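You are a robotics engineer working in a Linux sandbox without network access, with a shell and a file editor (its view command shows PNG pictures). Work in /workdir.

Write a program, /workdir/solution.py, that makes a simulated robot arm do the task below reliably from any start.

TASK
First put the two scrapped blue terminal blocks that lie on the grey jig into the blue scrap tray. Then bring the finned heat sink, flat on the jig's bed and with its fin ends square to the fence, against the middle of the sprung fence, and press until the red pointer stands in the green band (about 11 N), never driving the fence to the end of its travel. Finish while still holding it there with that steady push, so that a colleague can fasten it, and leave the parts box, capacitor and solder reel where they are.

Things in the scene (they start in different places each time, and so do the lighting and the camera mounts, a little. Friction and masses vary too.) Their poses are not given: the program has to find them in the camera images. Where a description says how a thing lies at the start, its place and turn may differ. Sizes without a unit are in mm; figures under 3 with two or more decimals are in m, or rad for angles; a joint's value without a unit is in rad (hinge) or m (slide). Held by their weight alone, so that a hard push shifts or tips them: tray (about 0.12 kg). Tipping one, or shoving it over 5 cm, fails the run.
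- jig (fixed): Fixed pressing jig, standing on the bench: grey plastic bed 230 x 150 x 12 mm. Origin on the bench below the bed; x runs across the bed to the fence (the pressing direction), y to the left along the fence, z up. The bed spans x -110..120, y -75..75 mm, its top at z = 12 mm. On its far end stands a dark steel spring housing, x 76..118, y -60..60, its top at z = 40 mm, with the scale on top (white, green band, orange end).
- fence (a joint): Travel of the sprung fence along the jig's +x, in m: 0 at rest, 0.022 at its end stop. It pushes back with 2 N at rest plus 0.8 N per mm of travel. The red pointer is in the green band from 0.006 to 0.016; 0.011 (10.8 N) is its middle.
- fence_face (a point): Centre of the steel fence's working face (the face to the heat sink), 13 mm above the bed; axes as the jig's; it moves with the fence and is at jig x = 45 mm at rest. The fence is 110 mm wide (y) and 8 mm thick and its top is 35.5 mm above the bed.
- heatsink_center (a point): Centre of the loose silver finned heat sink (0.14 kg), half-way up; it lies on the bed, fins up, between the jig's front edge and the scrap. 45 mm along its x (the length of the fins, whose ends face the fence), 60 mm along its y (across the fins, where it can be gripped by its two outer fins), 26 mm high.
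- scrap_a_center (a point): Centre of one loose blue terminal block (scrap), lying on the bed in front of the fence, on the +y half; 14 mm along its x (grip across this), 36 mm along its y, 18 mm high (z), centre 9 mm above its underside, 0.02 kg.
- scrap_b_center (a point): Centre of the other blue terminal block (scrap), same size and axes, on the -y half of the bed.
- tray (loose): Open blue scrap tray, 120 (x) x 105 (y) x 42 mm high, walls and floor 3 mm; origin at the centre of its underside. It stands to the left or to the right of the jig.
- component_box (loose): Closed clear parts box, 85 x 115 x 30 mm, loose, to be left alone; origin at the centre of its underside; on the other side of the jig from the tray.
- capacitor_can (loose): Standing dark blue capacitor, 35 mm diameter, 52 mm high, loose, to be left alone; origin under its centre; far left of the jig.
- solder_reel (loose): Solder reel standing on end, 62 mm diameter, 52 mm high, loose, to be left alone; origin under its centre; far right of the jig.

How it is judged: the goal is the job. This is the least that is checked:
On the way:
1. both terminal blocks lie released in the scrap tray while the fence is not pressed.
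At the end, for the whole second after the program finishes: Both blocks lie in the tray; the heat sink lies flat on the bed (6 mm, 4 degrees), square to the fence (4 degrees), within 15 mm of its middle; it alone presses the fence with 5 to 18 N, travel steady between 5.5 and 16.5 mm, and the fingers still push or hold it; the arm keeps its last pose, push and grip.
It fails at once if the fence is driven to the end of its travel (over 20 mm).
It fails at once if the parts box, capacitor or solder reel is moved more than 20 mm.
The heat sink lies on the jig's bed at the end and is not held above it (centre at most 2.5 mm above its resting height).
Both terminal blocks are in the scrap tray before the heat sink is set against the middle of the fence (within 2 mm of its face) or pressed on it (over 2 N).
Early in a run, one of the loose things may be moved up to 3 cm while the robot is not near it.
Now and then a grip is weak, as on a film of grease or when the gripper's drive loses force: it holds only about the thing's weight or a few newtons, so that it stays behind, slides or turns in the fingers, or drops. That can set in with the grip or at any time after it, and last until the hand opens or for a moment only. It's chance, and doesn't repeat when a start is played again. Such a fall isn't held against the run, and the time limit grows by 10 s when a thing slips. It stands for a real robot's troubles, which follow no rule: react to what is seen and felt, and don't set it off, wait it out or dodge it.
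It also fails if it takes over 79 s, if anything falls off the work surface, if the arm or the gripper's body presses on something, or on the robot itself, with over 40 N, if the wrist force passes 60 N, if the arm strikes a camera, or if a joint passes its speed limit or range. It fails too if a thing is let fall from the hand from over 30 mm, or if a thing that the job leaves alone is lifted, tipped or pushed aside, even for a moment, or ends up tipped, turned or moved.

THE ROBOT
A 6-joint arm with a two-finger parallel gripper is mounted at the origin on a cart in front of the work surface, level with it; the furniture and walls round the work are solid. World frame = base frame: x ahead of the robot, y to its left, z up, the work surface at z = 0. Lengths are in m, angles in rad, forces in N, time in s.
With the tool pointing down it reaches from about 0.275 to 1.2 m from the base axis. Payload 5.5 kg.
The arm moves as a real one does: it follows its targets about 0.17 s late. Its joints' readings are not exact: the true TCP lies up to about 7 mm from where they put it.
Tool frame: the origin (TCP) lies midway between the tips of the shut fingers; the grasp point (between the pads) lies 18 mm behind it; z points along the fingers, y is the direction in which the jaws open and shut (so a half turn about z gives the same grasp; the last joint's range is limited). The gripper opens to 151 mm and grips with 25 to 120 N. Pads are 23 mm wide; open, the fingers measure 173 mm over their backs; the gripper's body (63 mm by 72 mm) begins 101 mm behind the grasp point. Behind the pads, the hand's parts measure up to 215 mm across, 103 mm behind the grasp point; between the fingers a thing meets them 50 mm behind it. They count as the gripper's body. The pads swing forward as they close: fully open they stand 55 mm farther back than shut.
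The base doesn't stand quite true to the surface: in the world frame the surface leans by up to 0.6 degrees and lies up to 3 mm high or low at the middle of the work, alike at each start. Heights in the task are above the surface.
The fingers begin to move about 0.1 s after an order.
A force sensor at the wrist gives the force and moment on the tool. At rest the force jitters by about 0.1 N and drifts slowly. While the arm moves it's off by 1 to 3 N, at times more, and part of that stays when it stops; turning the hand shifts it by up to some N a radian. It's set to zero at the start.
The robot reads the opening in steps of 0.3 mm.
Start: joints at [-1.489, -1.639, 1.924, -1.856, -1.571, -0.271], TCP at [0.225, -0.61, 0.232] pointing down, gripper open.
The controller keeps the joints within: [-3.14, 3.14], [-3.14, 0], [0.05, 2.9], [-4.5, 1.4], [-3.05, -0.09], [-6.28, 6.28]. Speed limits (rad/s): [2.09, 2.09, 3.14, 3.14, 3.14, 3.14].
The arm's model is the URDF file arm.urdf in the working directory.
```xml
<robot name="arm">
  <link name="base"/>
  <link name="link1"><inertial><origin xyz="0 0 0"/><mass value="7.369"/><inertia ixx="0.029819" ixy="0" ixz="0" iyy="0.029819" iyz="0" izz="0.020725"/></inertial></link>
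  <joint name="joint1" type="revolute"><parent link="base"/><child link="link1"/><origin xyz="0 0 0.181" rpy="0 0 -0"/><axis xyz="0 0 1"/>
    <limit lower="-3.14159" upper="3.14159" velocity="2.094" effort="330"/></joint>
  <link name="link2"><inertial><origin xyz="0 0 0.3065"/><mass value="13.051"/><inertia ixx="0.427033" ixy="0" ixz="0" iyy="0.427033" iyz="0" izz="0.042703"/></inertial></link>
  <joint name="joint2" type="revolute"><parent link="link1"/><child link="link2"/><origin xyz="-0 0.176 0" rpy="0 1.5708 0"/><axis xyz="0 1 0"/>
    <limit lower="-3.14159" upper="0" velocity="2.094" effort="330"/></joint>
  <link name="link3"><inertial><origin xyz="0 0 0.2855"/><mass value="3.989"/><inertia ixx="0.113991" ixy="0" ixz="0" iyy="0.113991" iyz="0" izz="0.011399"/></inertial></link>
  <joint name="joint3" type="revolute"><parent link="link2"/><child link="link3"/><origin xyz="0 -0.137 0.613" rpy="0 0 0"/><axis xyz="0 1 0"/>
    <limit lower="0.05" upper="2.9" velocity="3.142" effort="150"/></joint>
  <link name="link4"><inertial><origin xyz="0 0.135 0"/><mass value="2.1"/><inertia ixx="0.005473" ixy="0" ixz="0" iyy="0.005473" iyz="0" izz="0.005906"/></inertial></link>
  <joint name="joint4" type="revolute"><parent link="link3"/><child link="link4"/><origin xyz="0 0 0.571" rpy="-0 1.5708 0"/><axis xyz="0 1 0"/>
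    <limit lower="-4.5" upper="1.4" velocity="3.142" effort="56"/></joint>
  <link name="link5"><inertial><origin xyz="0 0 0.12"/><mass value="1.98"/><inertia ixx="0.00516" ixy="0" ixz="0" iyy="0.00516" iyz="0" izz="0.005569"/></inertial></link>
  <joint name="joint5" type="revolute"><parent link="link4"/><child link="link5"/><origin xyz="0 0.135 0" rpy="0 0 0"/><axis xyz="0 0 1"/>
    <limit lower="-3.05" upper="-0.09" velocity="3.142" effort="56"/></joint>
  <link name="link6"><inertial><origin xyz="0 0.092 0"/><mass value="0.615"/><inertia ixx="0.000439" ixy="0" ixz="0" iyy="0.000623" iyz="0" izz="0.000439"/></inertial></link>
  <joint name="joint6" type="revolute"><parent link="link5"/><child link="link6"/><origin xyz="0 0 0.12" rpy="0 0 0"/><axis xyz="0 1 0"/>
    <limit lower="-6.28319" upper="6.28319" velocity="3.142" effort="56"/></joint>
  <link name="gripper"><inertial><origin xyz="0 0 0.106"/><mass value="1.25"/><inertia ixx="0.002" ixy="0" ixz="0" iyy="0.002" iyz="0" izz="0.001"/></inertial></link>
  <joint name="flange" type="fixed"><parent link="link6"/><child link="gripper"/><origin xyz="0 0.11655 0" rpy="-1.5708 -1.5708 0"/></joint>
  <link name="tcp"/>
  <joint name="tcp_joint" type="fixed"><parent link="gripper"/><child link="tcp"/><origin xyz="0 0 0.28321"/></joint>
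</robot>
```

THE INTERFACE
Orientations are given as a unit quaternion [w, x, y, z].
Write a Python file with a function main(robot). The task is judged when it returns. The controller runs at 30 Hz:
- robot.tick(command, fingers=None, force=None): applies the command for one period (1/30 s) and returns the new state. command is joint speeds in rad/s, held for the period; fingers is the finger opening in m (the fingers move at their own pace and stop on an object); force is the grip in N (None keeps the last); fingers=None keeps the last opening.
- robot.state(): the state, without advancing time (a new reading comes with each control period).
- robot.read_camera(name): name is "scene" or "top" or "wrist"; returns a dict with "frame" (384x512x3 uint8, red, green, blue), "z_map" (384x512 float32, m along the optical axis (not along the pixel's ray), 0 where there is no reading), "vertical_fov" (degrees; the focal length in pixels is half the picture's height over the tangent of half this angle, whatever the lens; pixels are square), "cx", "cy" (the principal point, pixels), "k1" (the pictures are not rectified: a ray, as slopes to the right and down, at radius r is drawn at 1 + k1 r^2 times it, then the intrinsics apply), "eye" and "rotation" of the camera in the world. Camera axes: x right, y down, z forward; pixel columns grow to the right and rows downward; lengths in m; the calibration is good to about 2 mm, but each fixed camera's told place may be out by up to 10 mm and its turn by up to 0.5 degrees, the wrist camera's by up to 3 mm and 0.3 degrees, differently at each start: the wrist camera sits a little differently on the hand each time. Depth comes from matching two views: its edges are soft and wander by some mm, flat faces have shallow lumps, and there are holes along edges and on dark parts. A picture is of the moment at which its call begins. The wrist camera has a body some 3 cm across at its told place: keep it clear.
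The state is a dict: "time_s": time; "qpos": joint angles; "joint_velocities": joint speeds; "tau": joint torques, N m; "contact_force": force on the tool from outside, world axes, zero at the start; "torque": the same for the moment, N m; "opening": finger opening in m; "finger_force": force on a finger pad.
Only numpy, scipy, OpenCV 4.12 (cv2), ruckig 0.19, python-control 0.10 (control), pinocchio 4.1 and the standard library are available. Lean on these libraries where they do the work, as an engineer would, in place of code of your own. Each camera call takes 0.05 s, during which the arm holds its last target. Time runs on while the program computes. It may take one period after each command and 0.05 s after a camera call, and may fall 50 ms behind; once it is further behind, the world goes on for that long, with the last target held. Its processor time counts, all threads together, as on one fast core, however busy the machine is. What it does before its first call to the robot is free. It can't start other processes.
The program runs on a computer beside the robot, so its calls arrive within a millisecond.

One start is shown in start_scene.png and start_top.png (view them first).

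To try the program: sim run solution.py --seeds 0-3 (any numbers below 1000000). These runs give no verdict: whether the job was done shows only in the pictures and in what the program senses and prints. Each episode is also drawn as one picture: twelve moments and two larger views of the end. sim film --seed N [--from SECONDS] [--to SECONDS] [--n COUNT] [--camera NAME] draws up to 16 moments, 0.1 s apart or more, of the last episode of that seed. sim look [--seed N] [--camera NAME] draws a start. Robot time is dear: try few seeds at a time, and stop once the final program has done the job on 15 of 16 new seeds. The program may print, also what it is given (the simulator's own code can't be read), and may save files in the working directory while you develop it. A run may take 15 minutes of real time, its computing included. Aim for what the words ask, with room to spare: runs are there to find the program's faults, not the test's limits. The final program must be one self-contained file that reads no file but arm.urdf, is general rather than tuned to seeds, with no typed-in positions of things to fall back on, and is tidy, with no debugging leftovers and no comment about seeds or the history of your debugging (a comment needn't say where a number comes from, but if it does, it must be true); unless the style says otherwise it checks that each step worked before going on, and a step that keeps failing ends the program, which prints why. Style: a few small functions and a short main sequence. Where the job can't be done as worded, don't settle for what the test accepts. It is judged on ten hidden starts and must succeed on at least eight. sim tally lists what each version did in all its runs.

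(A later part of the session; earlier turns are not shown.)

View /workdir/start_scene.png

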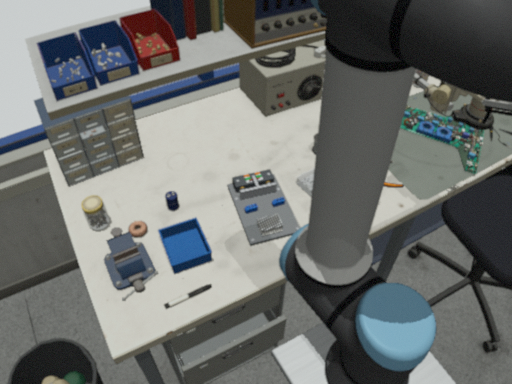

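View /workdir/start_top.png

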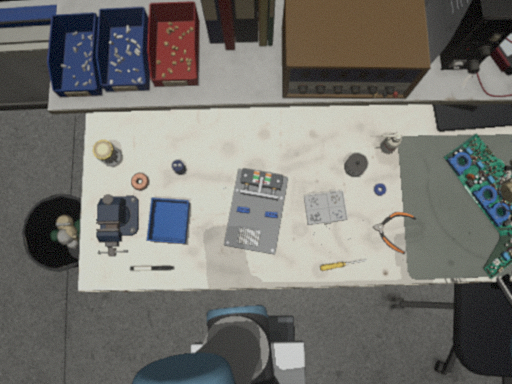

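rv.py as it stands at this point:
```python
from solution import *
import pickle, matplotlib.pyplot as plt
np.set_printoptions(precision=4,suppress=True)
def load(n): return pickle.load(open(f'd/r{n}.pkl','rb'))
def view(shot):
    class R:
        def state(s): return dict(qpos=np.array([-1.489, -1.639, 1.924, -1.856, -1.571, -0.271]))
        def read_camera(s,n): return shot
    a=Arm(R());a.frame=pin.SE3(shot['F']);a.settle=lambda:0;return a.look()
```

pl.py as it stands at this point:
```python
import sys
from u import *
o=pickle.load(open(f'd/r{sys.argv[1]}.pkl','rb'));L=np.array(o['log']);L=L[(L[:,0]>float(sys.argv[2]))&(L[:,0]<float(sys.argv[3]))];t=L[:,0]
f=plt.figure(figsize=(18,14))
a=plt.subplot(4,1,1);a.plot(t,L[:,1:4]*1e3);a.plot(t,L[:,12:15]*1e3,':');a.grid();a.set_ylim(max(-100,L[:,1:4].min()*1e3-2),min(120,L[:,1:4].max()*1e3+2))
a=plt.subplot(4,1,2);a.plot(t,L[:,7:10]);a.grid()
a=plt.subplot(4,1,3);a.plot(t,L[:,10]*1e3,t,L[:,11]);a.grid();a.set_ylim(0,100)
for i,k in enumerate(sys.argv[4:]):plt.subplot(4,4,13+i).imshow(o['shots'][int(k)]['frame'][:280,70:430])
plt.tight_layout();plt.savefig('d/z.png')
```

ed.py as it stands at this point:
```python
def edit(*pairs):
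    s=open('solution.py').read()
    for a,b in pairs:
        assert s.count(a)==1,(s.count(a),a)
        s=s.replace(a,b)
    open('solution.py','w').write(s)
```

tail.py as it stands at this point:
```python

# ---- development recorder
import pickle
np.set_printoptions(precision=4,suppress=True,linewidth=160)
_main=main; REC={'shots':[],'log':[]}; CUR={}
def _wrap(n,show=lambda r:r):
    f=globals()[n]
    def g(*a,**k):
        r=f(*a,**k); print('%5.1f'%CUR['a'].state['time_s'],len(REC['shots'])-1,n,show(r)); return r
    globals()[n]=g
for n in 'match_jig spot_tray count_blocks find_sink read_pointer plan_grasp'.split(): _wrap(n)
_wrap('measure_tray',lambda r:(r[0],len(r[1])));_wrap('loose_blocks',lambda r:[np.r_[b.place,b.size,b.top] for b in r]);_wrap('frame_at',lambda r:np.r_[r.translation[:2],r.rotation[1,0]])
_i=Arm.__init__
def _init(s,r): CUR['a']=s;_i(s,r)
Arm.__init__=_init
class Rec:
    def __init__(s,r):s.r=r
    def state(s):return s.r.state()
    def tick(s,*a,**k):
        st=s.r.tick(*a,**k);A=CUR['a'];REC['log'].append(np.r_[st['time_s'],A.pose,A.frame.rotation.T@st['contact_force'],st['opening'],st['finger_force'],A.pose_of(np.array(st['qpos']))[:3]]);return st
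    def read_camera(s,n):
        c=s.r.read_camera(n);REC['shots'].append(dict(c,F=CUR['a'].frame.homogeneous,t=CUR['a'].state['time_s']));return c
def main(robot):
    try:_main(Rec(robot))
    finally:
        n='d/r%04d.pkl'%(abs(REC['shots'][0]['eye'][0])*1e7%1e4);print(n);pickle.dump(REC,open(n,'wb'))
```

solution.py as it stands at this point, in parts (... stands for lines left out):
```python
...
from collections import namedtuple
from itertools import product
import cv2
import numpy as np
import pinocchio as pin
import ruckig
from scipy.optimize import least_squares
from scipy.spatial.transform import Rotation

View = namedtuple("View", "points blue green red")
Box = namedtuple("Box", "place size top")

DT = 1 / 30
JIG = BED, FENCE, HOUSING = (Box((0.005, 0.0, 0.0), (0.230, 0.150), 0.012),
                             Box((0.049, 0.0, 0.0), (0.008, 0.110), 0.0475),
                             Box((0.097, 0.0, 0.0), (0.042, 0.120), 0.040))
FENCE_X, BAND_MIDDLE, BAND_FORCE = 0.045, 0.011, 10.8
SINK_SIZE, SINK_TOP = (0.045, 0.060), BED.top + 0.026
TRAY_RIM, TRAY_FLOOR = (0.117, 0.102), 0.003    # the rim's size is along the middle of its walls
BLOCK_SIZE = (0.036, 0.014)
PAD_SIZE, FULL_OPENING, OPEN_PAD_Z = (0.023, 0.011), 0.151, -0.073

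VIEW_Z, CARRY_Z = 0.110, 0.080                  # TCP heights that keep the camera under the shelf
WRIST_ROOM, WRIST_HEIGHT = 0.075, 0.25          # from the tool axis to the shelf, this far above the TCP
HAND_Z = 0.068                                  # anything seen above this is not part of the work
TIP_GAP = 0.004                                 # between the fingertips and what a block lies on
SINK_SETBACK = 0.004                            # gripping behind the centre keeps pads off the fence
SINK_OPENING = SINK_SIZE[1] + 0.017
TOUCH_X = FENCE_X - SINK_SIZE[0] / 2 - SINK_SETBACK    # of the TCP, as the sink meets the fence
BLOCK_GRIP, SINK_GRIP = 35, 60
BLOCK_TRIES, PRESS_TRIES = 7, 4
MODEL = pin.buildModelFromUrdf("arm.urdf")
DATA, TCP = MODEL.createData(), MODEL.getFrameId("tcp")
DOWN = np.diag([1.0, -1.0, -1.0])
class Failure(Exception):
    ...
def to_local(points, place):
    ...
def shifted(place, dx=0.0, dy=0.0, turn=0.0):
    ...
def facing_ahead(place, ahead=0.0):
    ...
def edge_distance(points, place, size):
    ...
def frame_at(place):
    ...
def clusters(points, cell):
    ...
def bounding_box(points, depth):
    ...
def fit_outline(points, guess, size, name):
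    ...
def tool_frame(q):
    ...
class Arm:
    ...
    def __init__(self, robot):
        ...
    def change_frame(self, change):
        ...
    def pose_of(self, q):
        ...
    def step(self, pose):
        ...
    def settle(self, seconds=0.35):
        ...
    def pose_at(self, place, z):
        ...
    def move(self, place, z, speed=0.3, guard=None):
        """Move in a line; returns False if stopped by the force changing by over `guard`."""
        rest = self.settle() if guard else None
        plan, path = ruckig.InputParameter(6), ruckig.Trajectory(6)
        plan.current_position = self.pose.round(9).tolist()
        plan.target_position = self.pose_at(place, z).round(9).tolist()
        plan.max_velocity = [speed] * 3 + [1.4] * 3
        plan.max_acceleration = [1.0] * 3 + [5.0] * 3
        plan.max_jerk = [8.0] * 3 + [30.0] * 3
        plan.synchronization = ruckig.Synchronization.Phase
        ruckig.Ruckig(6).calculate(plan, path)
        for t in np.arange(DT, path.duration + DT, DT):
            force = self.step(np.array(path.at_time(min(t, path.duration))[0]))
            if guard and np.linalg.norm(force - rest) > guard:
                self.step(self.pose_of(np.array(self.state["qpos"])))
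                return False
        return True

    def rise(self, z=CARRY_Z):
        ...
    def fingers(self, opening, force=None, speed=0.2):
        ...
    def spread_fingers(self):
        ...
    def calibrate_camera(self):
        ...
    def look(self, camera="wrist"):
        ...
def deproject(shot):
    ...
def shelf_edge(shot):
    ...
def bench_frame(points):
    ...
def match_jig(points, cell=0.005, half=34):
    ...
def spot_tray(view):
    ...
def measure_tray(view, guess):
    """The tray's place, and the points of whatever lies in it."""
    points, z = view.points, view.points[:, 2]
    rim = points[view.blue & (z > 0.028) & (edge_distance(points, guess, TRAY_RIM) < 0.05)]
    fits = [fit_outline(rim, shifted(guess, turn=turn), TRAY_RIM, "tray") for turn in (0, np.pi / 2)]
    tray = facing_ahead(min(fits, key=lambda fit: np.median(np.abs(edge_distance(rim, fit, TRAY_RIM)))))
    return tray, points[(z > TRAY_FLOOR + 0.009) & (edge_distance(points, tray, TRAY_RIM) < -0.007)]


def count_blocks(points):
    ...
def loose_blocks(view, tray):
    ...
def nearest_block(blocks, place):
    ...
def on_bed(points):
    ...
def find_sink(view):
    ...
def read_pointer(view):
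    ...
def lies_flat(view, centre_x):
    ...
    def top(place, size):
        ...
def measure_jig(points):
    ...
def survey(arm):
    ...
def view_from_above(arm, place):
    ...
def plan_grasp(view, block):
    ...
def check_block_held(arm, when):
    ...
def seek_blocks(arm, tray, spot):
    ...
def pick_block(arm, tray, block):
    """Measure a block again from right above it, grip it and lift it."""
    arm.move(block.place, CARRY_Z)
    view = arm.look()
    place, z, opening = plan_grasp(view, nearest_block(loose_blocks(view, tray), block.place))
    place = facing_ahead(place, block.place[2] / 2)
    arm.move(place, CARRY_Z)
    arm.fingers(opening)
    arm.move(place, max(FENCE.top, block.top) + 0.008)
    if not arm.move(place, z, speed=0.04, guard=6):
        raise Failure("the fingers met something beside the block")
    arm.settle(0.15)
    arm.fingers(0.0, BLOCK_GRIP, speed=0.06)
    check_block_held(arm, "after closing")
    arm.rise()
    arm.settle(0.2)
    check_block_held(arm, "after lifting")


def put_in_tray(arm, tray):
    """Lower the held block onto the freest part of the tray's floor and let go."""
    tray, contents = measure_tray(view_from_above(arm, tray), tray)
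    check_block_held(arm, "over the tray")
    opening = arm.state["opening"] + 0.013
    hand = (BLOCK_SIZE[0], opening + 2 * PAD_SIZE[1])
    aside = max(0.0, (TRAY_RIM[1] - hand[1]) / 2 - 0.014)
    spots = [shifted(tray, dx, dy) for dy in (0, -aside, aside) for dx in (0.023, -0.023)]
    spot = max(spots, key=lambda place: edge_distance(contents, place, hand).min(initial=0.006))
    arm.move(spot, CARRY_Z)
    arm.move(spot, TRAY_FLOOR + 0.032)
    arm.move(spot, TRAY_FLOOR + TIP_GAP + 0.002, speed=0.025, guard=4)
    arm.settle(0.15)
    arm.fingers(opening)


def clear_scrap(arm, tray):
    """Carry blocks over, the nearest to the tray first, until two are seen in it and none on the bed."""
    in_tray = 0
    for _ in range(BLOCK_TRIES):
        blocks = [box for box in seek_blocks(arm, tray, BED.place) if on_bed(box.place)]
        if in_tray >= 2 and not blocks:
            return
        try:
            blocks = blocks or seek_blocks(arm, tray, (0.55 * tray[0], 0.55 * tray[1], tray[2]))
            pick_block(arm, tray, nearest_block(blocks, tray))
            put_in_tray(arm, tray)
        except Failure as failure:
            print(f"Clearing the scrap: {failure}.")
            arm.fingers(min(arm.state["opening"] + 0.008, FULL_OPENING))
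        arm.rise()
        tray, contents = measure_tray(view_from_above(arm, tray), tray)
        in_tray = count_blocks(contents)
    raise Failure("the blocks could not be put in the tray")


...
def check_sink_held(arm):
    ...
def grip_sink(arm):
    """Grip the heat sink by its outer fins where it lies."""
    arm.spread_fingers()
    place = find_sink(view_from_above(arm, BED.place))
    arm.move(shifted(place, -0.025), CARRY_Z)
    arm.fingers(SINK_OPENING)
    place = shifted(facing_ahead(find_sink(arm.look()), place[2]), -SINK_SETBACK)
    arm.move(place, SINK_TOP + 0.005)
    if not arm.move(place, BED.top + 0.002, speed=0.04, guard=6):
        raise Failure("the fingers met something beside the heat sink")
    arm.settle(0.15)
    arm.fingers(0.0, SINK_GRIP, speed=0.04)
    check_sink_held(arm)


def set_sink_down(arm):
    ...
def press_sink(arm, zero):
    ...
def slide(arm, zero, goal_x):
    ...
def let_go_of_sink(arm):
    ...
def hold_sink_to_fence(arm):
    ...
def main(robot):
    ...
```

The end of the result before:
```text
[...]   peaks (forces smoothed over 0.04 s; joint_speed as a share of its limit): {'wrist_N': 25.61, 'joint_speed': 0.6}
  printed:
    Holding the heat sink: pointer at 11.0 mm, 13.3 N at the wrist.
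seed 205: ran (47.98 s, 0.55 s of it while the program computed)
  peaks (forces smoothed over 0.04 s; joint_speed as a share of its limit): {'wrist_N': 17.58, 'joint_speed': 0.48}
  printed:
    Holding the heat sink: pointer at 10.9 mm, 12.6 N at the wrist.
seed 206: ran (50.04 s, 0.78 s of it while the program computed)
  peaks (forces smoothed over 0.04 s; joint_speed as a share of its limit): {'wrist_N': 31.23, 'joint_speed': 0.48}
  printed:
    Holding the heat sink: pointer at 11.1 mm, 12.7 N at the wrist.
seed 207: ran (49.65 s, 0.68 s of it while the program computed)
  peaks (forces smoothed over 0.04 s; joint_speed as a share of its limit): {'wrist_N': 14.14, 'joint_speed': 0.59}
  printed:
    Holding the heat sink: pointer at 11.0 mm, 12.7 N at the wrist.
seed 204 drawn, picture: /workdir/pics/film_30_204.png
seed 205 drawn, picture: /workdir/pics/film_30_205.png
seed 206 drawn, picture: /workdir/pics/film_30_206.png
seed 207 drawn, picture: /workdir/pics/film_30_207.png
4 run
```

```bash
cd /workdir; sed -i "s/;_wrap('frame_at'.*//" tail.py; cat solution.py tail.py > dev.py; sim run dev.py --seeds 206 | tee o.txt; n=$(grep -o 'r[0-9]*.pkl' o.txt | tr -dc 0-9); python3 -c "
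from rv import *
np.set_printoptions(linewidth=200)
L=np.array(load('$n')['log']);F=np.linalg.norm(L[:,7:10],axis=1);i=F.argmax();print(L[i-8:i+14][:,[0,1,2,3,7,8,9,10,11]])"; python3 pl.py $n 5 60 8 12 17 19
```

View /workdir/d/z.png

```text
seed 206: ran (50.17 s, 0.9 s of it while the program computed)
  peaks (forces smoothed over 0.04 s; joint_speed as a share of its limit): {'wrist_N': 30.64, 'joint_speed': 0.48}
  printed:
      0.8 2 match_jig [ 0.5606 -0.1058 -0.1047]
      1.7 3 spot_tray [0.0057 0.3083 0.0332]
      5.8 7 loose_blocks [array([ 0.0115, -0.054 , -1.4908,  0.0367,  0.0147,  0.0307]), array([ 0.0078,  0.0516, -1.2651,  0.0349,  0.0144,  0.0309])]
      7.5 8 loose_blocks [array([ 0.0112, -0.0545, -1.5009,  0.036 ,  0.0148,  0.0312]), array([ 0.0075,  0.0511, -1.2705,  0.0365,  0.0128,  0.0311])]
      7.5 8 plan_grasp (array([ 0.0075,  0.0511, -1.2705]), np.float64(0.01710877679488551), np.float64(0.028848716229200363))
     14.2 9 measure_tray (array([0.0295, 0.3131, 0.0369]), 0)
     19.6 10 measure_tray (array([0.0295, 0.3132, 0.0335]), 858)
     19.6 10 count_blocks 1
     21.5 11 loose_blocks [array([ 0.0113, -0.054 , -1.5178,  0.0351,  0.0145,  0.0307])]
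     23.5 12 loose_blocks [array([ 0.0105, -0.0545, -1.5109,  0.0374,  0.0137,  0.0302])]
     23.5 12 plan_grasp (array([ 0.0105, -0.0545, -1.5109]), np.float64(0.016168928974608907), np.float64(0.029736873865127564))
     30.4 13 measure_tray (array([0.0298, 0.3131, 0.0377]), 844)
     35.2 14 measure_tray (array([0.0297, 0.3131, 0.0358]), 1478)
     35.2 14 count_blocks 2
     37.1 15 loose_blocks []
     37.5 16 find_sink [-0.0542  0.0011  0.5753]
     39.6 17 find_sink [-0.0533  0.0004  0.5656]
     47.5 18 read_pointer 0.009755209715545318
     48.6 19 read_pointer 0.011090459021753665
    Holding the heat sink: pointer at 11.1 mm, 13.0 N at the wrist.
    d/r9128.pkl
seed 206 drawn, picture: /workdir/pics/film_31_206.png
1 run
[[33.0417  0.0069  0.3123  0.0092 -0.0012 -0.2756  0.1494  0.0115 34.9261]
 [33.075   0.0069  0.3123  0.009   0.1531  0.041   0.2801  0.0115 35.0249]
 [33.1083  0.0069  0.3123  0.009  -3.4975 -0.5978 20.218   0.0115 37.6722]
 [33.1417  0.0069  0.3123  0.009  -4.6047 -1.0002 23.7505  0.0115 38.166 ]
 [33.175   0.0069  0.3123  0.009  -5.185  -0.9153 26.2966  0.0115 38.5534]
 [33.2083  0.0069  0.3123  0.009  -5.6576 -1.0582 28.4313  0.0115 38.7928]
 [33.2417  0.0069  0.3123  0.009  -5.8605 -1.1251 29.6392  0.0115 38.9536]
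 [33.275   0.0069  0.3123  0.009  -6.2407 -1.114  30.1693  0.0115 39.0613]
 [33.3083  0.0069  0.3123  0.009  -6.3685 -1.339  30.6067  0.0115 39.1326]
 [33.3417  0.0069  0.3123  0.009   0.6198 -0.2803  0.335   0.0154  0.    ]
 [33.375   0.0069  0.3123  0.009  -0.1361 -0.3498 -0.3671  0.0204  0.    ]
 [33.4083  0.0069  0.3123  0.009   0.1093 -0.1371 -0.5224  0.0241  0.    ]
 [33.4417  0.0069  0.3123  0.009   0.0996  0.0807 -0.0336  0.0244  0.    ]
 [33.475   0.0069  0.3123  0.009   0.0441 -0.0932 -0.07    0.0244  0.    ]
 [33.5083  0.0069  0.3123  0.009   0.3023  0.1614  0.0914  0.0244  0.    ]
 [33.5417  0.0069  0.3123  0.009   0.0994 -0.0473 -0.0044  0.0244  0.    ]
 [33.575   0.0069  0.3123  0.009   0.1992 -0.0133  0.0424  0.0244  0.    ]
 [33.6083  0.0069  0.3123  0.009   0.2853  0.1605 -0.0033  0.0244  0.    ]
 [33.6417  0.0069  0.3123  0.009   0.28    0.2464 -0.0131  0.0244  0.    ]
 [33.675   0.0069  0.3123  0.0094  0.1086  0.1501 -0.2651  0.0244  0.    ]
 [33.7083  0.0069  0.3123  0.0103  0.2804  0.0529 -0.3498  0.0244  0.    ]
 [33.7417  0.0069  0.3123  0.0122  0.0434  0.1369 -0.3407  0.0244  0.    ]]
```

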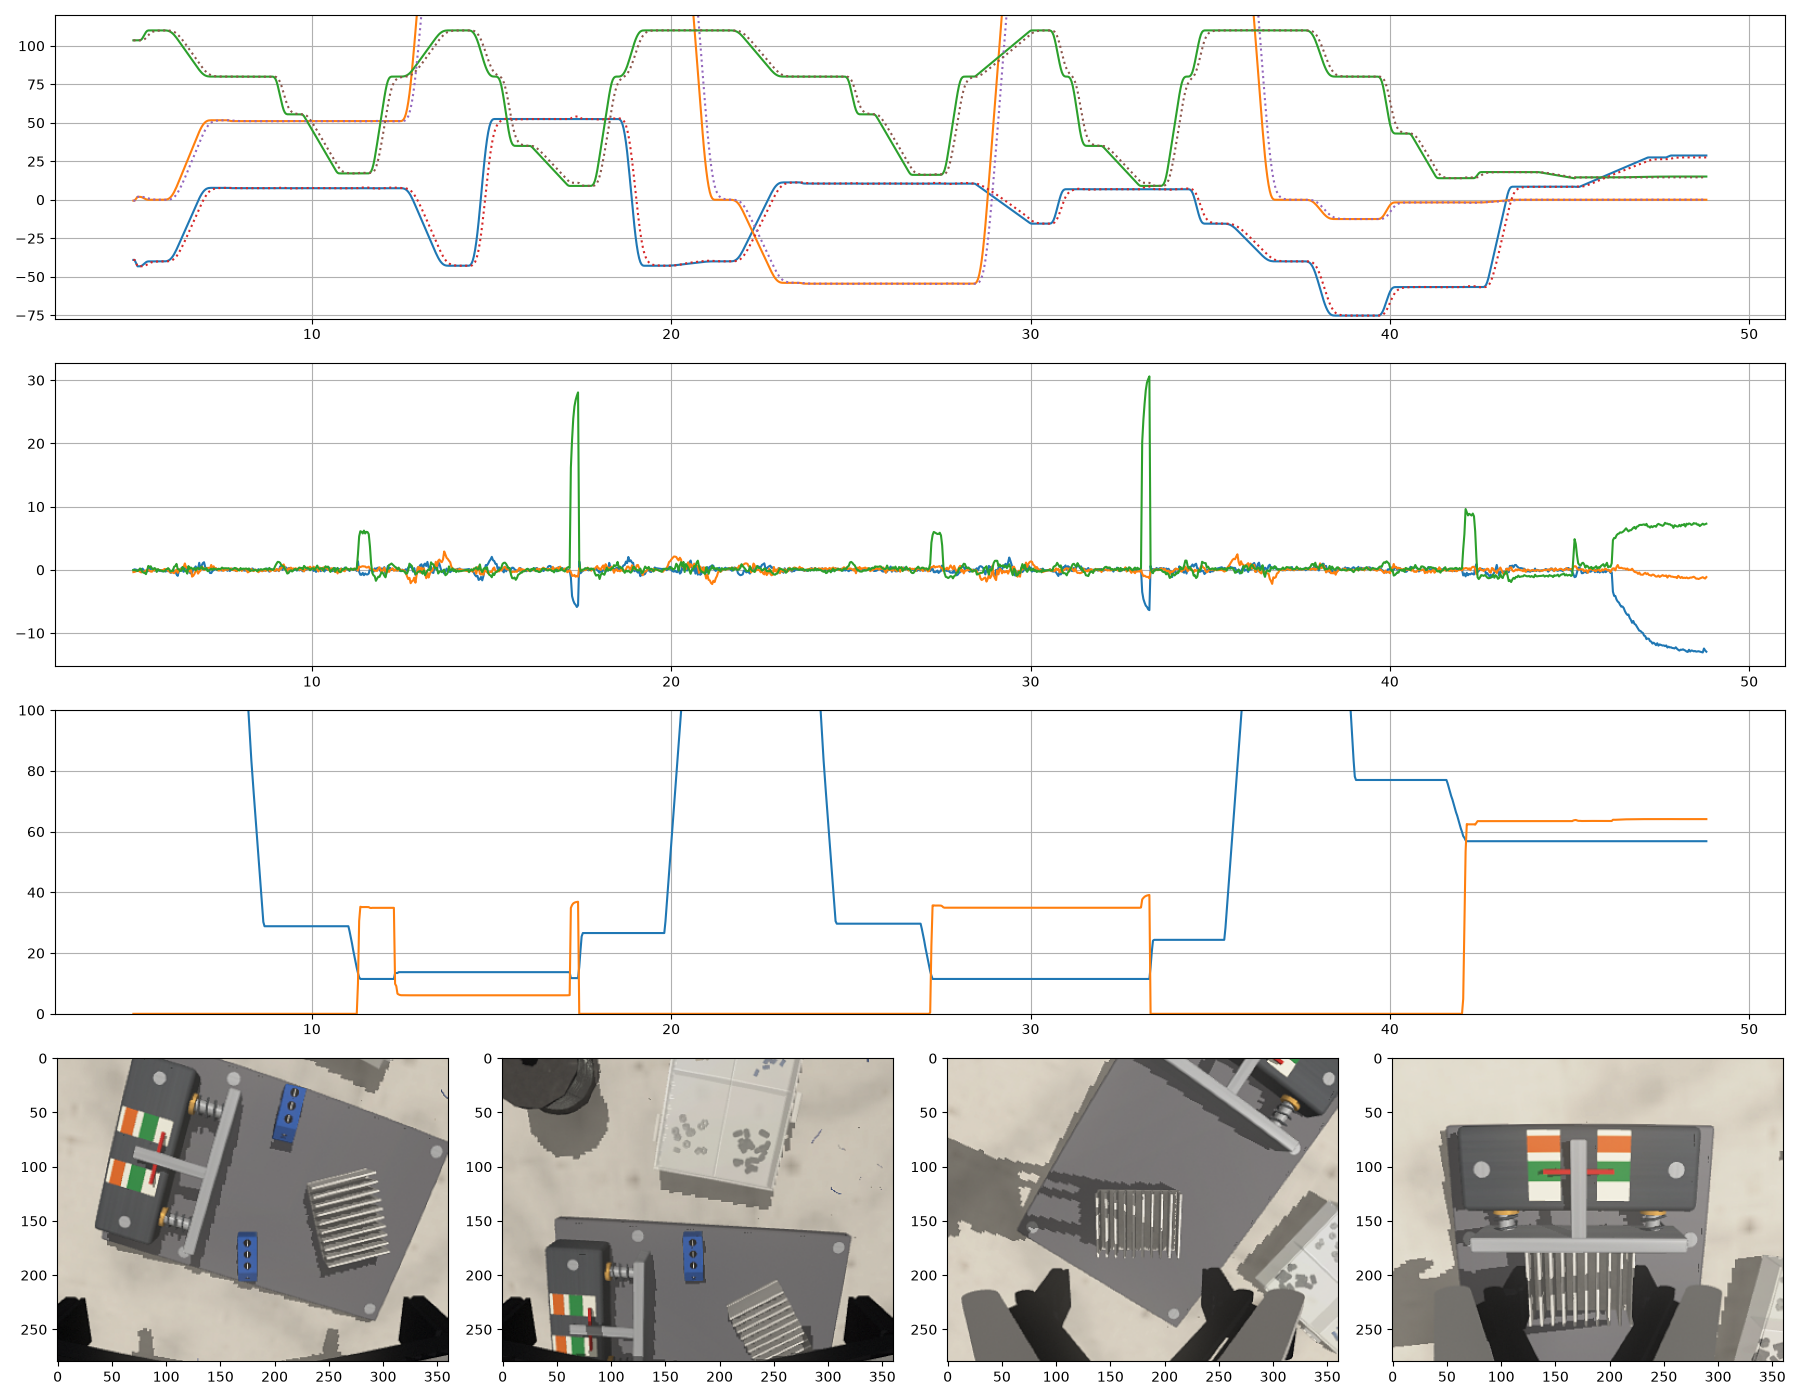

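```bash
cd /workdir; python3 - <<'E'
from ed import edit
edit(('DT = 1 / 30\n','DT, LAG = 1 / 30, 0.25                          # control period; time for the arm to catch up\n'),
('np.arange(DT, path.duration + DT, DT)','np.arange(DT, path.duration + (LAG if guard else DT), DT)'),
('''beside the block")
    arm.settle(0.15)
''','''beside the block")
'''),
('''beside the heat sink")
    arm.settle(0.15)
''','''beside the heat sink")
'''),
('''"""The tray's place, and the points''','''"""The tray's place, the height of its floor and the points'''),
('''    return tray, points[(z > TRAY_FLOOR + 0.009) & (edge_distance(points, tray, TRAY_RIM) < -0.007)]
''','''    inside = edge_distance(points, tray, TRAY_RIM) < -0.007
    floor = np.median(z[inside])
    return tray, floor, points[inside & (z > floor + 0.009)]
'''),
('TRAY_RIM, TRAY_FLOOR = (0.117, 0.102), 0.003    # the rim\'s size is along the middle of its walls','TRAY_RIM = (0.117, 0.102)                       # along the middle of its walls'),
('''    tray, contents = measure_tray(view_from_above(arm, tray), tray)
    check''','''    tray, floor, contents = measure_tray(view_from_above(arm, tray), tray)
    check'''),
('        tray, contents = measure_tray','        tray, _, contents = measure_tray'),
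('''    arm.move(spot, TRAY_FLOOR + 0.032)
    arm.move(spot, TRAY_FLOOR + TIP_GAP + 0.002, speed=0.025, guard=4)
    arm.settle(0.15)
''','''    arm.move(spot, floor + 0.032)
    arm.move(spot, floor + TIP_GAP + 0.003, speed=0.02, guard=4)
'''),
('''"""Lower the held block onto the freest''','''"""Lower the held block to just above the freest'''))
E
grep -n TRAY_FLOOR solution.py; sed -i 's/(r\[0\],len(r\[1\]))/(r[0],r[1],len(r[2]))/' tail.py; python3 -c "
from rv import *
for n,g,ks in [('9128',(.03,.313,.03),(9,10,14)),('9511',(-.011,.195,.29),(8,12,17)),('9496',(.11,-.16,.27),(9,10,14))]:
  for k in ks:
    t,f,c=measure_tray(view(load(n)['shots'][k]),g);print(n,k,round(f,4),count_blocks(c),[round(np.prod(bounding_box(x,1).size)/504e-6,2) for x in clusters(c,.002)])
"; md5sum solution.py; sim run solution.py --seeds 206; sim run solution.py --seeds 300-303;  sim run solution.py --seeds 304-307
```

```text
9128 9 0.0066 0 []
9128 10 0.0066 1 [np.float64(1.15)]
9128 14 0.0066 2 [np.float64(1.11), np.float64(1.12)]
9511 8 0.0048 0 []
9511 12 0.005 1 [np.float64(0.41)]
9511 17 0.0052 2 [np.float64(1.38), np.float64(0.4)]
9496 9 0.0002 0 []
9496 10 0.0003 1 [np.float64(1.1)]
9496 14 0.0007 2 [np.float64(1.1), np.float64(1.14)]
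cb2a995b7a7d5e98cb05f7e08b35fd5d  solution.py
seed 206: ran (50.65 s, 0.82 s of it while the program computed)
  peaks (forces smoothed over 0.04 s; joint_speed as a share of its limit): {'wrist_N': 14.57, 'joint_speed': 0.48}
  printed:
    Holding the heat sink: pointer at 11.0 mm, 12.8 N at the wrist.
seed 206 drawn, picture: /workdir/pics/film_32_206.png
1 run
seed 300: ran (60.19 s, 0.51 s of it while the program computed)
  peaks (forces smoothed over 0.04 s; joint_speed as a share of its limit): {'wrist_N': 14.8, 'joint_speed': 0.46}
  printed:
    Clearing the scrap: no block in the fingers after lifting.
    Holding the heat sink: pointer at 10.8 mm, 12.9 N at the wrist.
seed 301: ran (49.73 s, 0.46 s of it while the program computed)
  peaks (forces smoothed over 0.04 s; joint_speed as a share of its limit): {'wrist_N': 14.64, 'joint_speed': 0.49}
  printed:
    Holding the heat sink: pointer at 11.0 mm, 13.3 N at the wrist.
seed 302: ran (49.52 s, 0.52 s of it while the program computed)
  peaks (forces smoothed over 0.04 s; joint_speed as a share of its limit): {'wrist_N': 14.03, 'joint_speed': 0.61}
  printed:
    Holding the heat sink: pointer at 10.8 mm, 12.6 N at the wrist.
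seed 303: ran (51.21 s, 0.81 s of it while the program computed)
  peaks (forces smoothed over 0.04 s; joint_speed as a share of its limit): {'wrist_N': 14.27, 'joint_speed': 0.57}
  printed:
    Holding the heat sink: pointer at 10.9 mm, 12.5 N at the wrist.
seed 300 drawn, picture: /workdir/pics/film_36_300.png
seed 301 drawn, picture: /workdir/pics/film_36_301.png
seed 302 drawn, picture: /workdir/pics/film_36_302.png
seed 303 drawn, picture: /workdir/pics/film_36_303.png
4 run
seed 304: ran (49.35 s, 0.72 s of it while the program computed)
  peaks (forces smoothed over 0.04 s; joint_speed as a share of its limit): {'wrist_N': 13.76, 'joint_speed': 0.62}
  printed:
    Holding the heat sink: pointer at 11.0 mm, 12.1 N at the wrist.
seed 305: ran (50.24 s, 0.61 s of it while the program computed)
  peaks (forces smoothed over 0.04 s; joint_speed as a share of its limit): {'wrist_N': 14.27, 'joint_speed': 0.46}
  printed:
    Holding the heat sink: pointer at 11.0 mm, 12.4 N at the wrist.
seed 306: ran (49.22 s, 0.62 s of it while the program computed)
  peaks (forces smoothed over 0.04 s; joint_speed as a share of its limit): {'wrist_N': 13.62, 'joint_speed': 0.56}
  printed:
    Holding the heat sink: pointer at 11.1 mm, 12.5 N at the wrist.
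seed 307: ran (59.69 s, 0.64 s of it while the program computed)
  peaks (forces smoothed over 0.04 s; joint_speed as a share of its limit): {'wrist_N': 13.63, 'joint_speed': 0.54}
  printed:
    Clearing the scrap: no block in the fingers after lifting.
    Holding the heat sink: pointer at 10.9 mm, 12.6 N at the wrist.
seed 304 drawn, picture: /workdir/pics/film_40_304.png
seed 305 drawn, picture: /workdir/pics/film_40_305.png
seed 306 drawn, picture: /workdir/pics/film_40_306.png
seed 307 drawn, picture: /workdir/pics/film_40_307.png
4 run
```

```bash
cd /workdir; md5sum solution.py; sim run solution.py --seeds 308-311;  sim run solution.py --seeds 312-315; python3 -c "
import cv2,glob,numpy as np
T=[]
for s in range(300,316):
  a=cv2.imread(sorted(glob.glob(f'pics/film_*_{s}.png'))[-1]);b=np.hstack([a[705:1025,110:460],a[760:1080,690:1090]]).copy();cv2.putText(b,str(s),(5,25),0,.8,(0,0,255),2);T.append(b)
for i in (0,1): cv2.imwrite(f'd/e{i}.png',np.vstack([np.hstack(T[8*i+j:8*i+j+2]) for j in range(0,8,2)]))"; sim tally
```

View /workdir/d/e0.png

View /workdir/d/e1.png

```text
cb2a995b7a7d5e98cb05f7e08b35fd5d  solution.py
seed 308: ran (49.74 s, 0.41 s of it while the program computed)
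  peaks (forces smoothed over 0.04 s; joint_speed as a share of its limit): {'wrist_N': 13.36, 'joint_speed': 0.57}
  printed:
    Holding the heat sink: pointer at 11.0 mm, 12.2 N at the wrist.
seed 309: ran (61.77 s, 0.48 s of it while the program computed)
  peaks (forces smoothed over 0.04 s; joint_speed as a share of its limit): {'wrist_N': 14.34, 'joint_speed': 0.56}
  printed:
    Clearing the scrap: no block in the fingers after lifting.
    Holding the heat sink: pointer at 10.1 mm, 12.0 N at the wrist.
seed 310: ran (49.83 s, 0.66 s of it while the program computed)
  peaks (forces smoothed over 0.04 s; joint_speed as a share of its limit): {'wrist_N': 14.02, 'joint_speed': 0.45}
  printed:
    Holding the heat sink: pointer at 11.0 mm, 12.5 N at the wrist.
seed 311: ran (49.01 s, 0.57 s of it while the program computed)
  peaks (forces smoothed over 0.04 s; joint_speed as a share of its limit): {'wrist_N': 13.88, 'joint_speed': 0.48}
  printed:
    Holding the heat sink: pointer at 10.8 mm, 12.0 N at the wrist.
seed 308 drawn, picture: /workdir/pics/film_44_308.png
seed 309 drawn, picture: /workdir/pics/film_44_309.png
seed 310 drawn, picture: /workdir/pics/film_44_310.png
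seed 311 drawn, picture: /workdir/pics/film_44_311.png
4 run
seed 312: ran (50.11 s, 0.57 s of it while the program computed)
  peaks (forces smoothed over 0.04 s; joint_speed as a share of its limit): {'wrist_N': 14.43, 'joint_speed': 0.6}
  printed:
    Holding the heat sink: pointer at 10.9 mm, 12.6 N at the wrist.
seed 313: ran (50.1 s, 0.6 s of it while the program computed)
  peaks (forces smoothed over 0.04 s; joint_speed as a share of its limit): {'wrist_N': 14.01, 'joint_speed': 0.57}
  printed:
    Holding the heat sink: pointer at 10.8 mm, 12.5 N at the wrist.
seed 314: ran (52.52 s, 0.55 s of it while the program computed)
  peaks (forces smoothed over 0.04 s; joint_speed as a share of its limit): {'wrist_N': 13.72, 'joint_speed': 0.57}
  printed:
    Pressing: the heat sink is not seen on the bed.
    Holding the heat sink: pointer at 11.0 mm, 12.2 N at the wrist.
seed 315: ran (48.69 s, 0.53 s of it while the program computed)
  peaks (forces smoothed over 0.04 s; joint_speed as a share of its limit): {'wrist_N': 14.27, 'joint_speed': 0.61}
  printed:
    Holding the heat sink: pointer at 10.7 mm, 12.9 N at the wrist.
seed 312 drawn, picture: /workdir/pics/film_48_312.png
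seed 313 drawn, picture: /workdir/pics/film_48_313.png
seed 314 drawn, picture: /workdir/pics/film_48_314.png
seed 315 drawn, picture: /workdir/pics/film_48_315.png
4 run
version 1, p0.py: 1 runs, on seeds 0; peak wrist force 0 N, highest fall 0 mm, largest shift of a thing to be left alone 0 mm
version 2, p1.py: 3 runs, on seeds 2-4; peak wrist force 2 N, highest fall 0 mm, largest shift of a thing to be left alone 0 mm
version 3, dev.py: 2 runs, on seeds 2-3; peak wrist force 21 N, highest fall 1 mm, largest shift of a thing to be left alone 0 mm
version 4, dev.py: 2 runs, on seeds 3-4; peak wrist force 14 N, highest fall 1 mm, largest shift of a thing to be left alone 0 mm
version 5, dev.py: 4 runs, on seeds 5-8; peak wrist force 18 N, highest fall 1 mm, largest shift of a thing to be left alone 0 mm
version 6, devf.py: 3 runs, on seeds 9-11; peak wrist force 15 N, highest fall 58 mm, largest shift of a thing to be left alone 0 mm
version 7, solution.py: 4 runs, on seeds 100-103; peak wrist force 42 N, highest fall 1 mm, largest shift of a thing to be left alone 0 mm
version 8, dev.py: 3 runs, on seeds 20,27,100; peak wrist force 15 N, highest fall 1 mm, largest shift of a thing to be left alone 0 mm
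version 9, solution.py: 8 runs, on seeds 200-207; peak wrist force 31 N, highest fall 1 mm, largest shift of a thing to be left alone 0 mm
version 10, dev.py: 1 runs, on seeds 206; peak wrist force 31 N, highest fall 0 mm, largest shift of a thing to be left alone 0 mm
version 11, solution.py as it stands: 17 runs, on seeds 206,300-315; peak wrist force 15 N, highest fall 14 mm, largest shift of a thing to be left alone 0 mm
```

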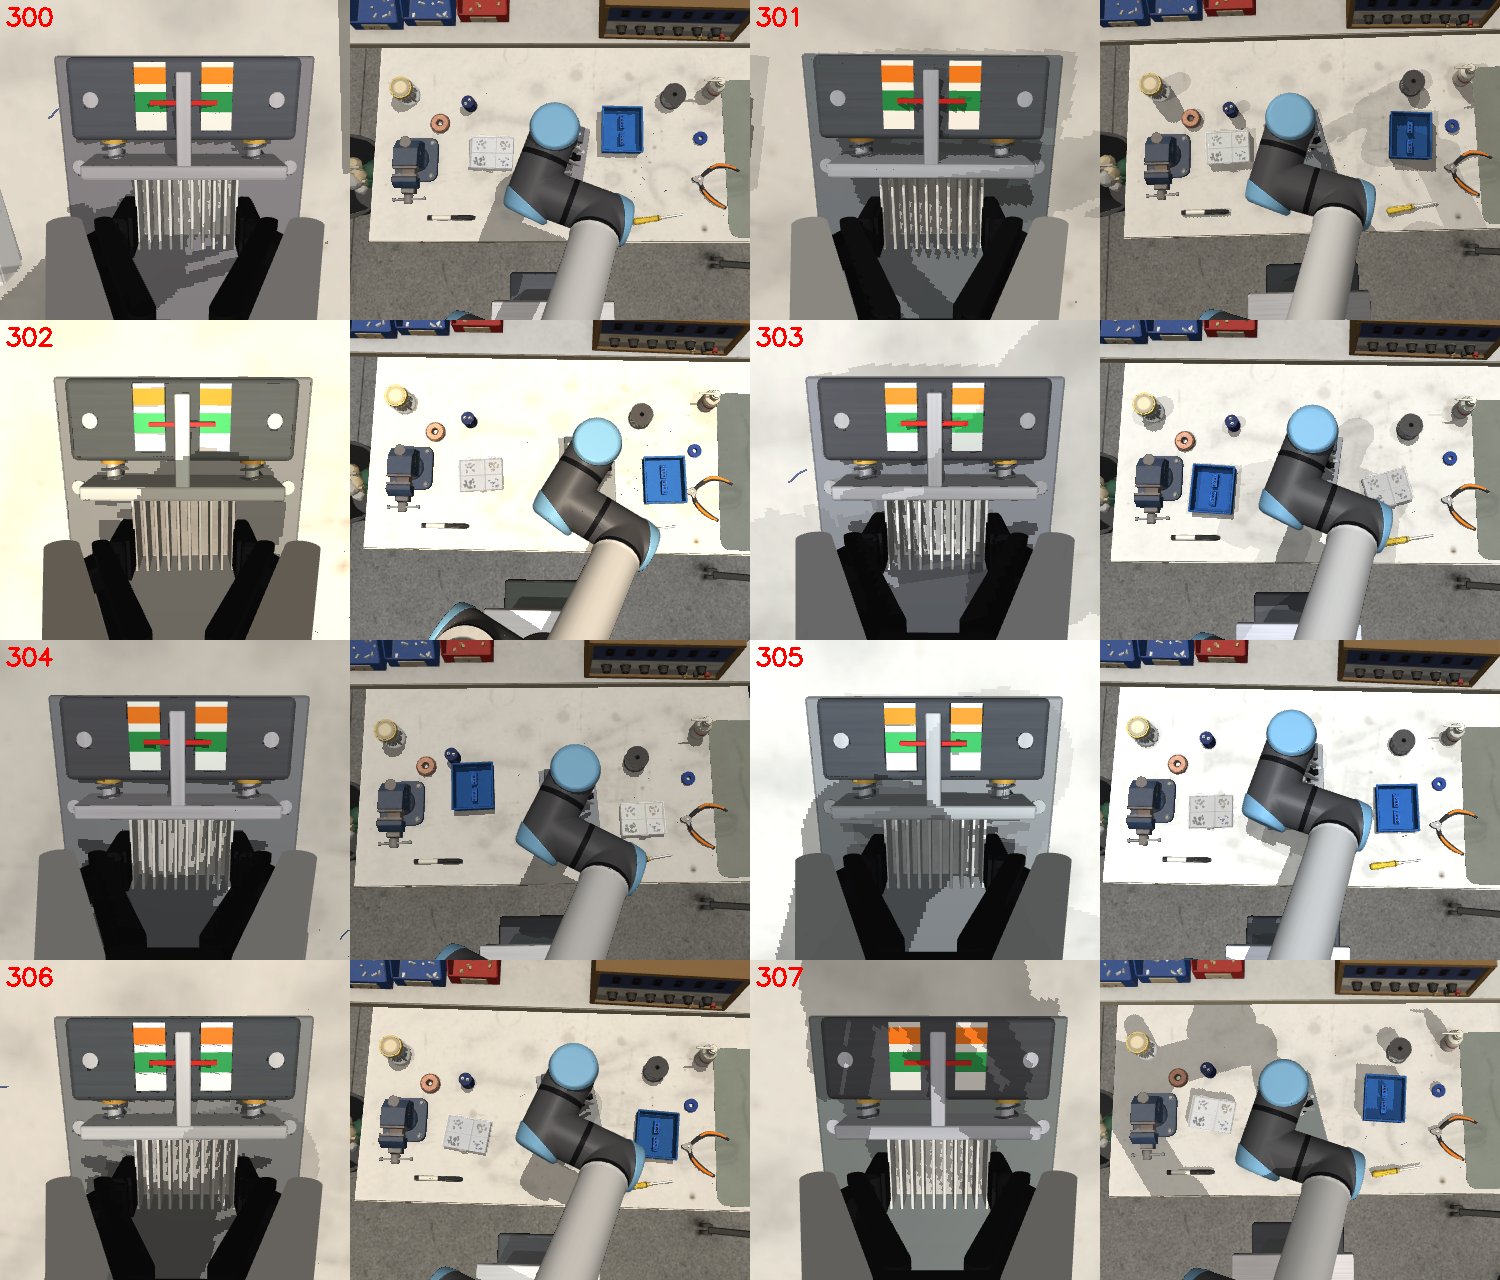

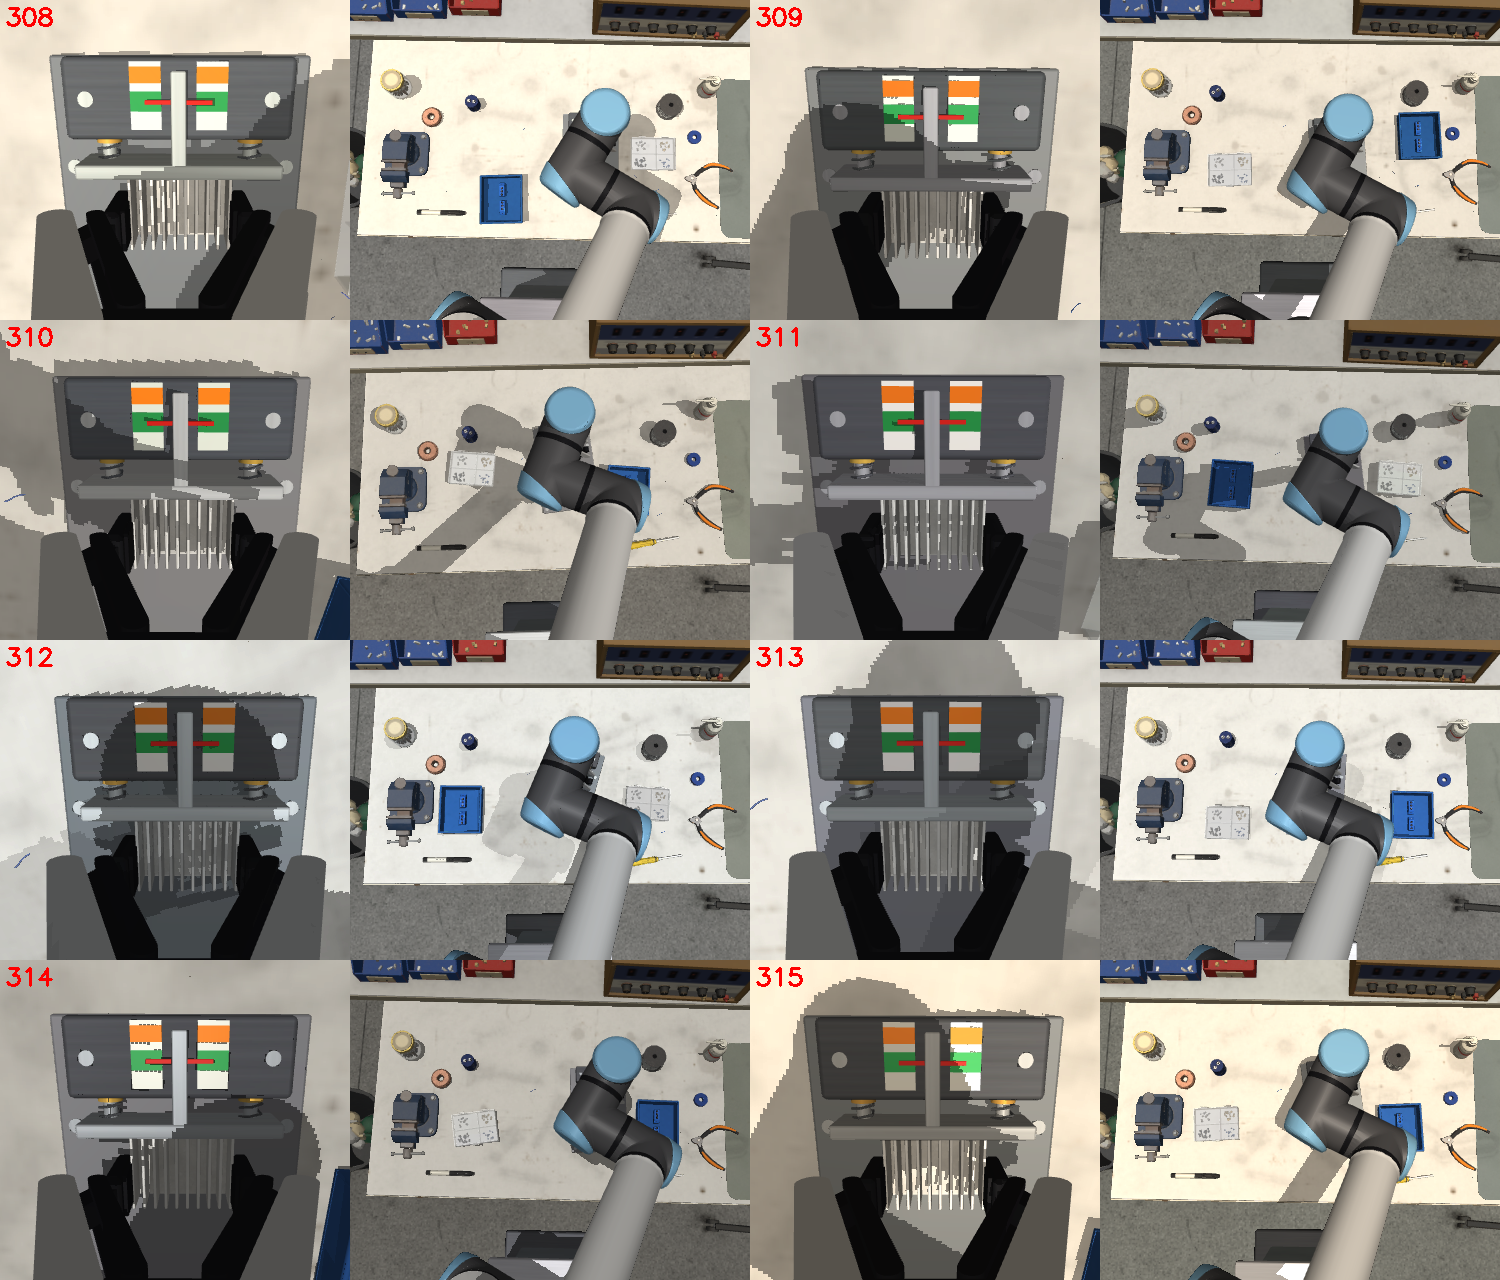

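```bash
cd /workdir; a=$(sim film --seed 314 --from 35 --to 40 --n 8 --camera wrist | awk '{print $2}'); b=$(sim film --seed 309 --from 56.5 --to 61.7 --n 8 --camera wrist | awk '{print $2}'); python3 -c "
import cv2,numpy as np
cv2.imwrite('d/m.png',np.vstack([cv2.imread('$a'),cv2.imread('$b')]))"; mkdir -p dev_files; mv p0.py p1.py u.py off.py pl.py rv.py cal.py ed.py tail.py fault.py dev.py devf.py o.txt l.txt dev_files/; md5sum solution.py; wc -l solution.py
```

View /workdir/d/m.png

```text
cb2a995b7a7d5e98cb05f7e08b35fd5d  solution.py
546 solution.py
```

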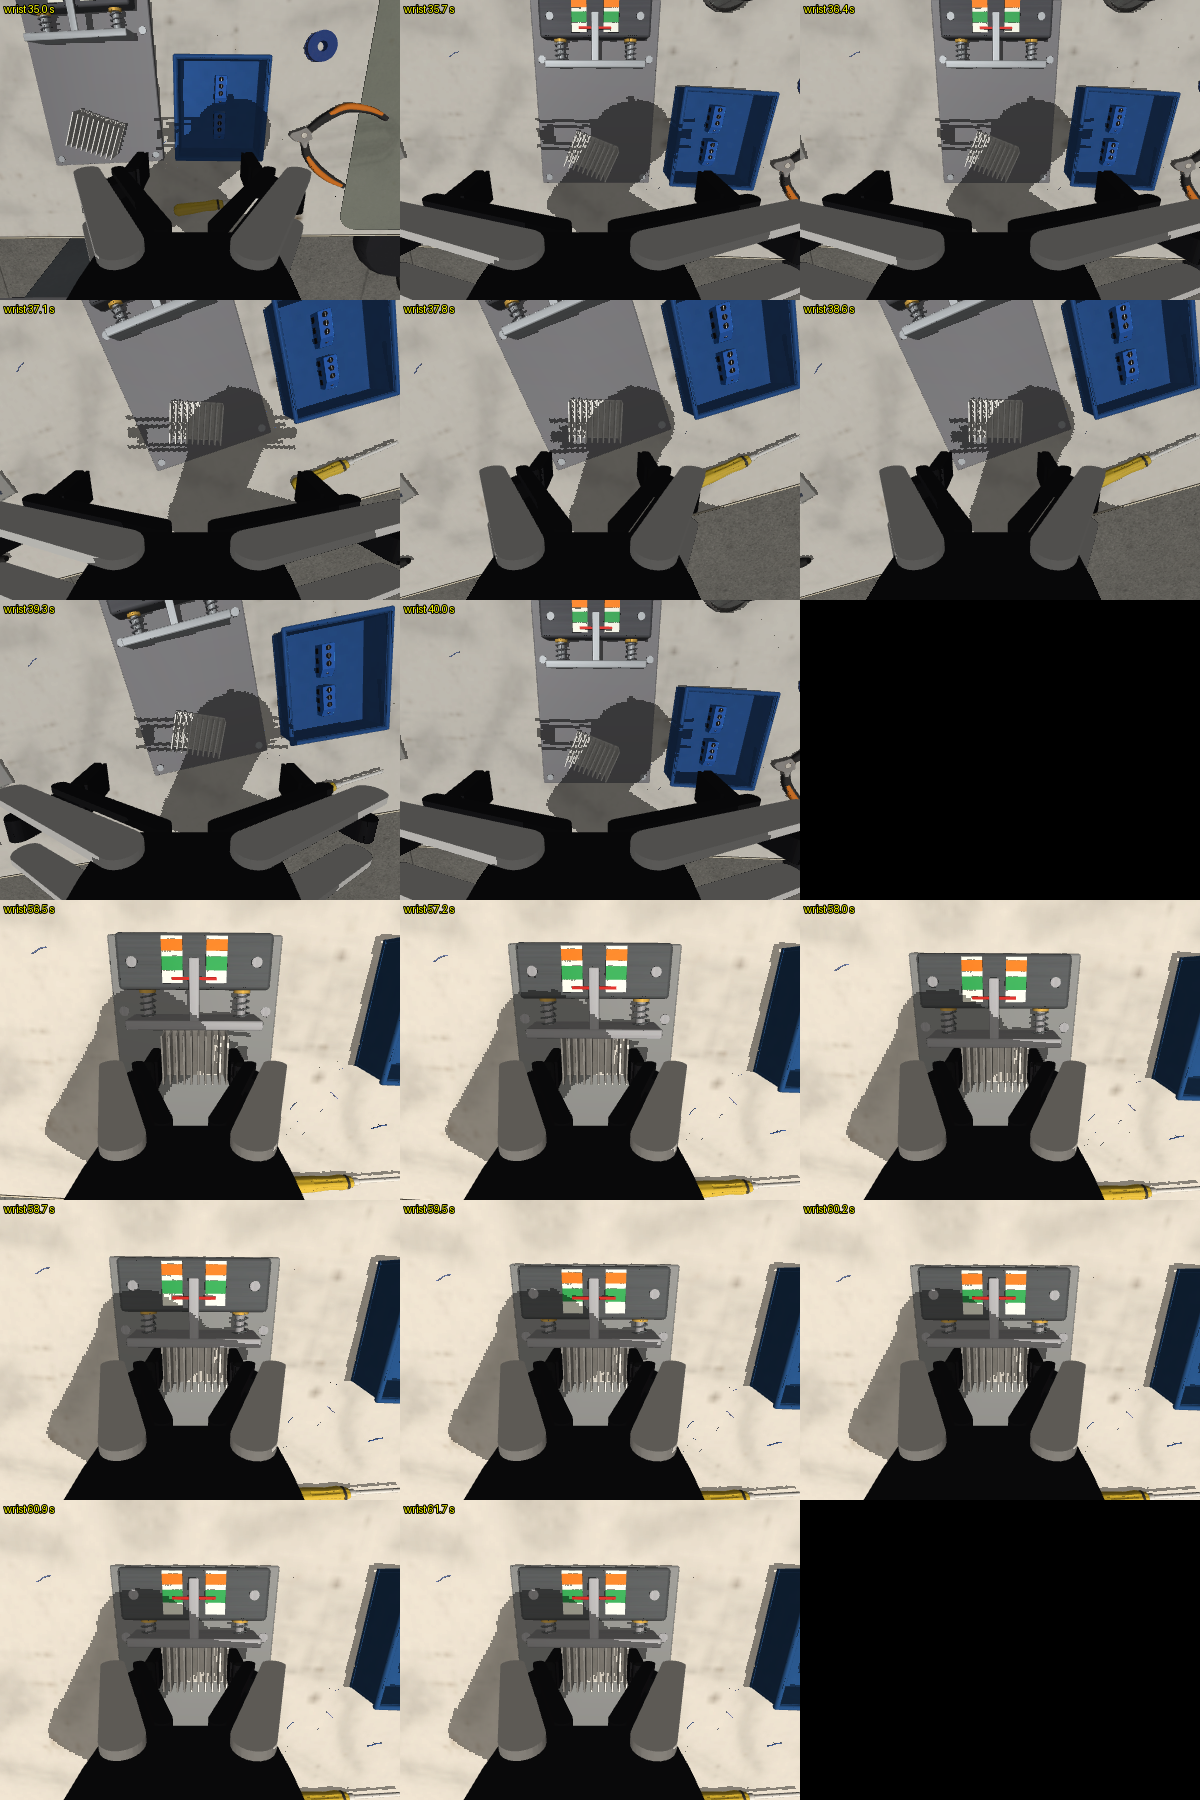

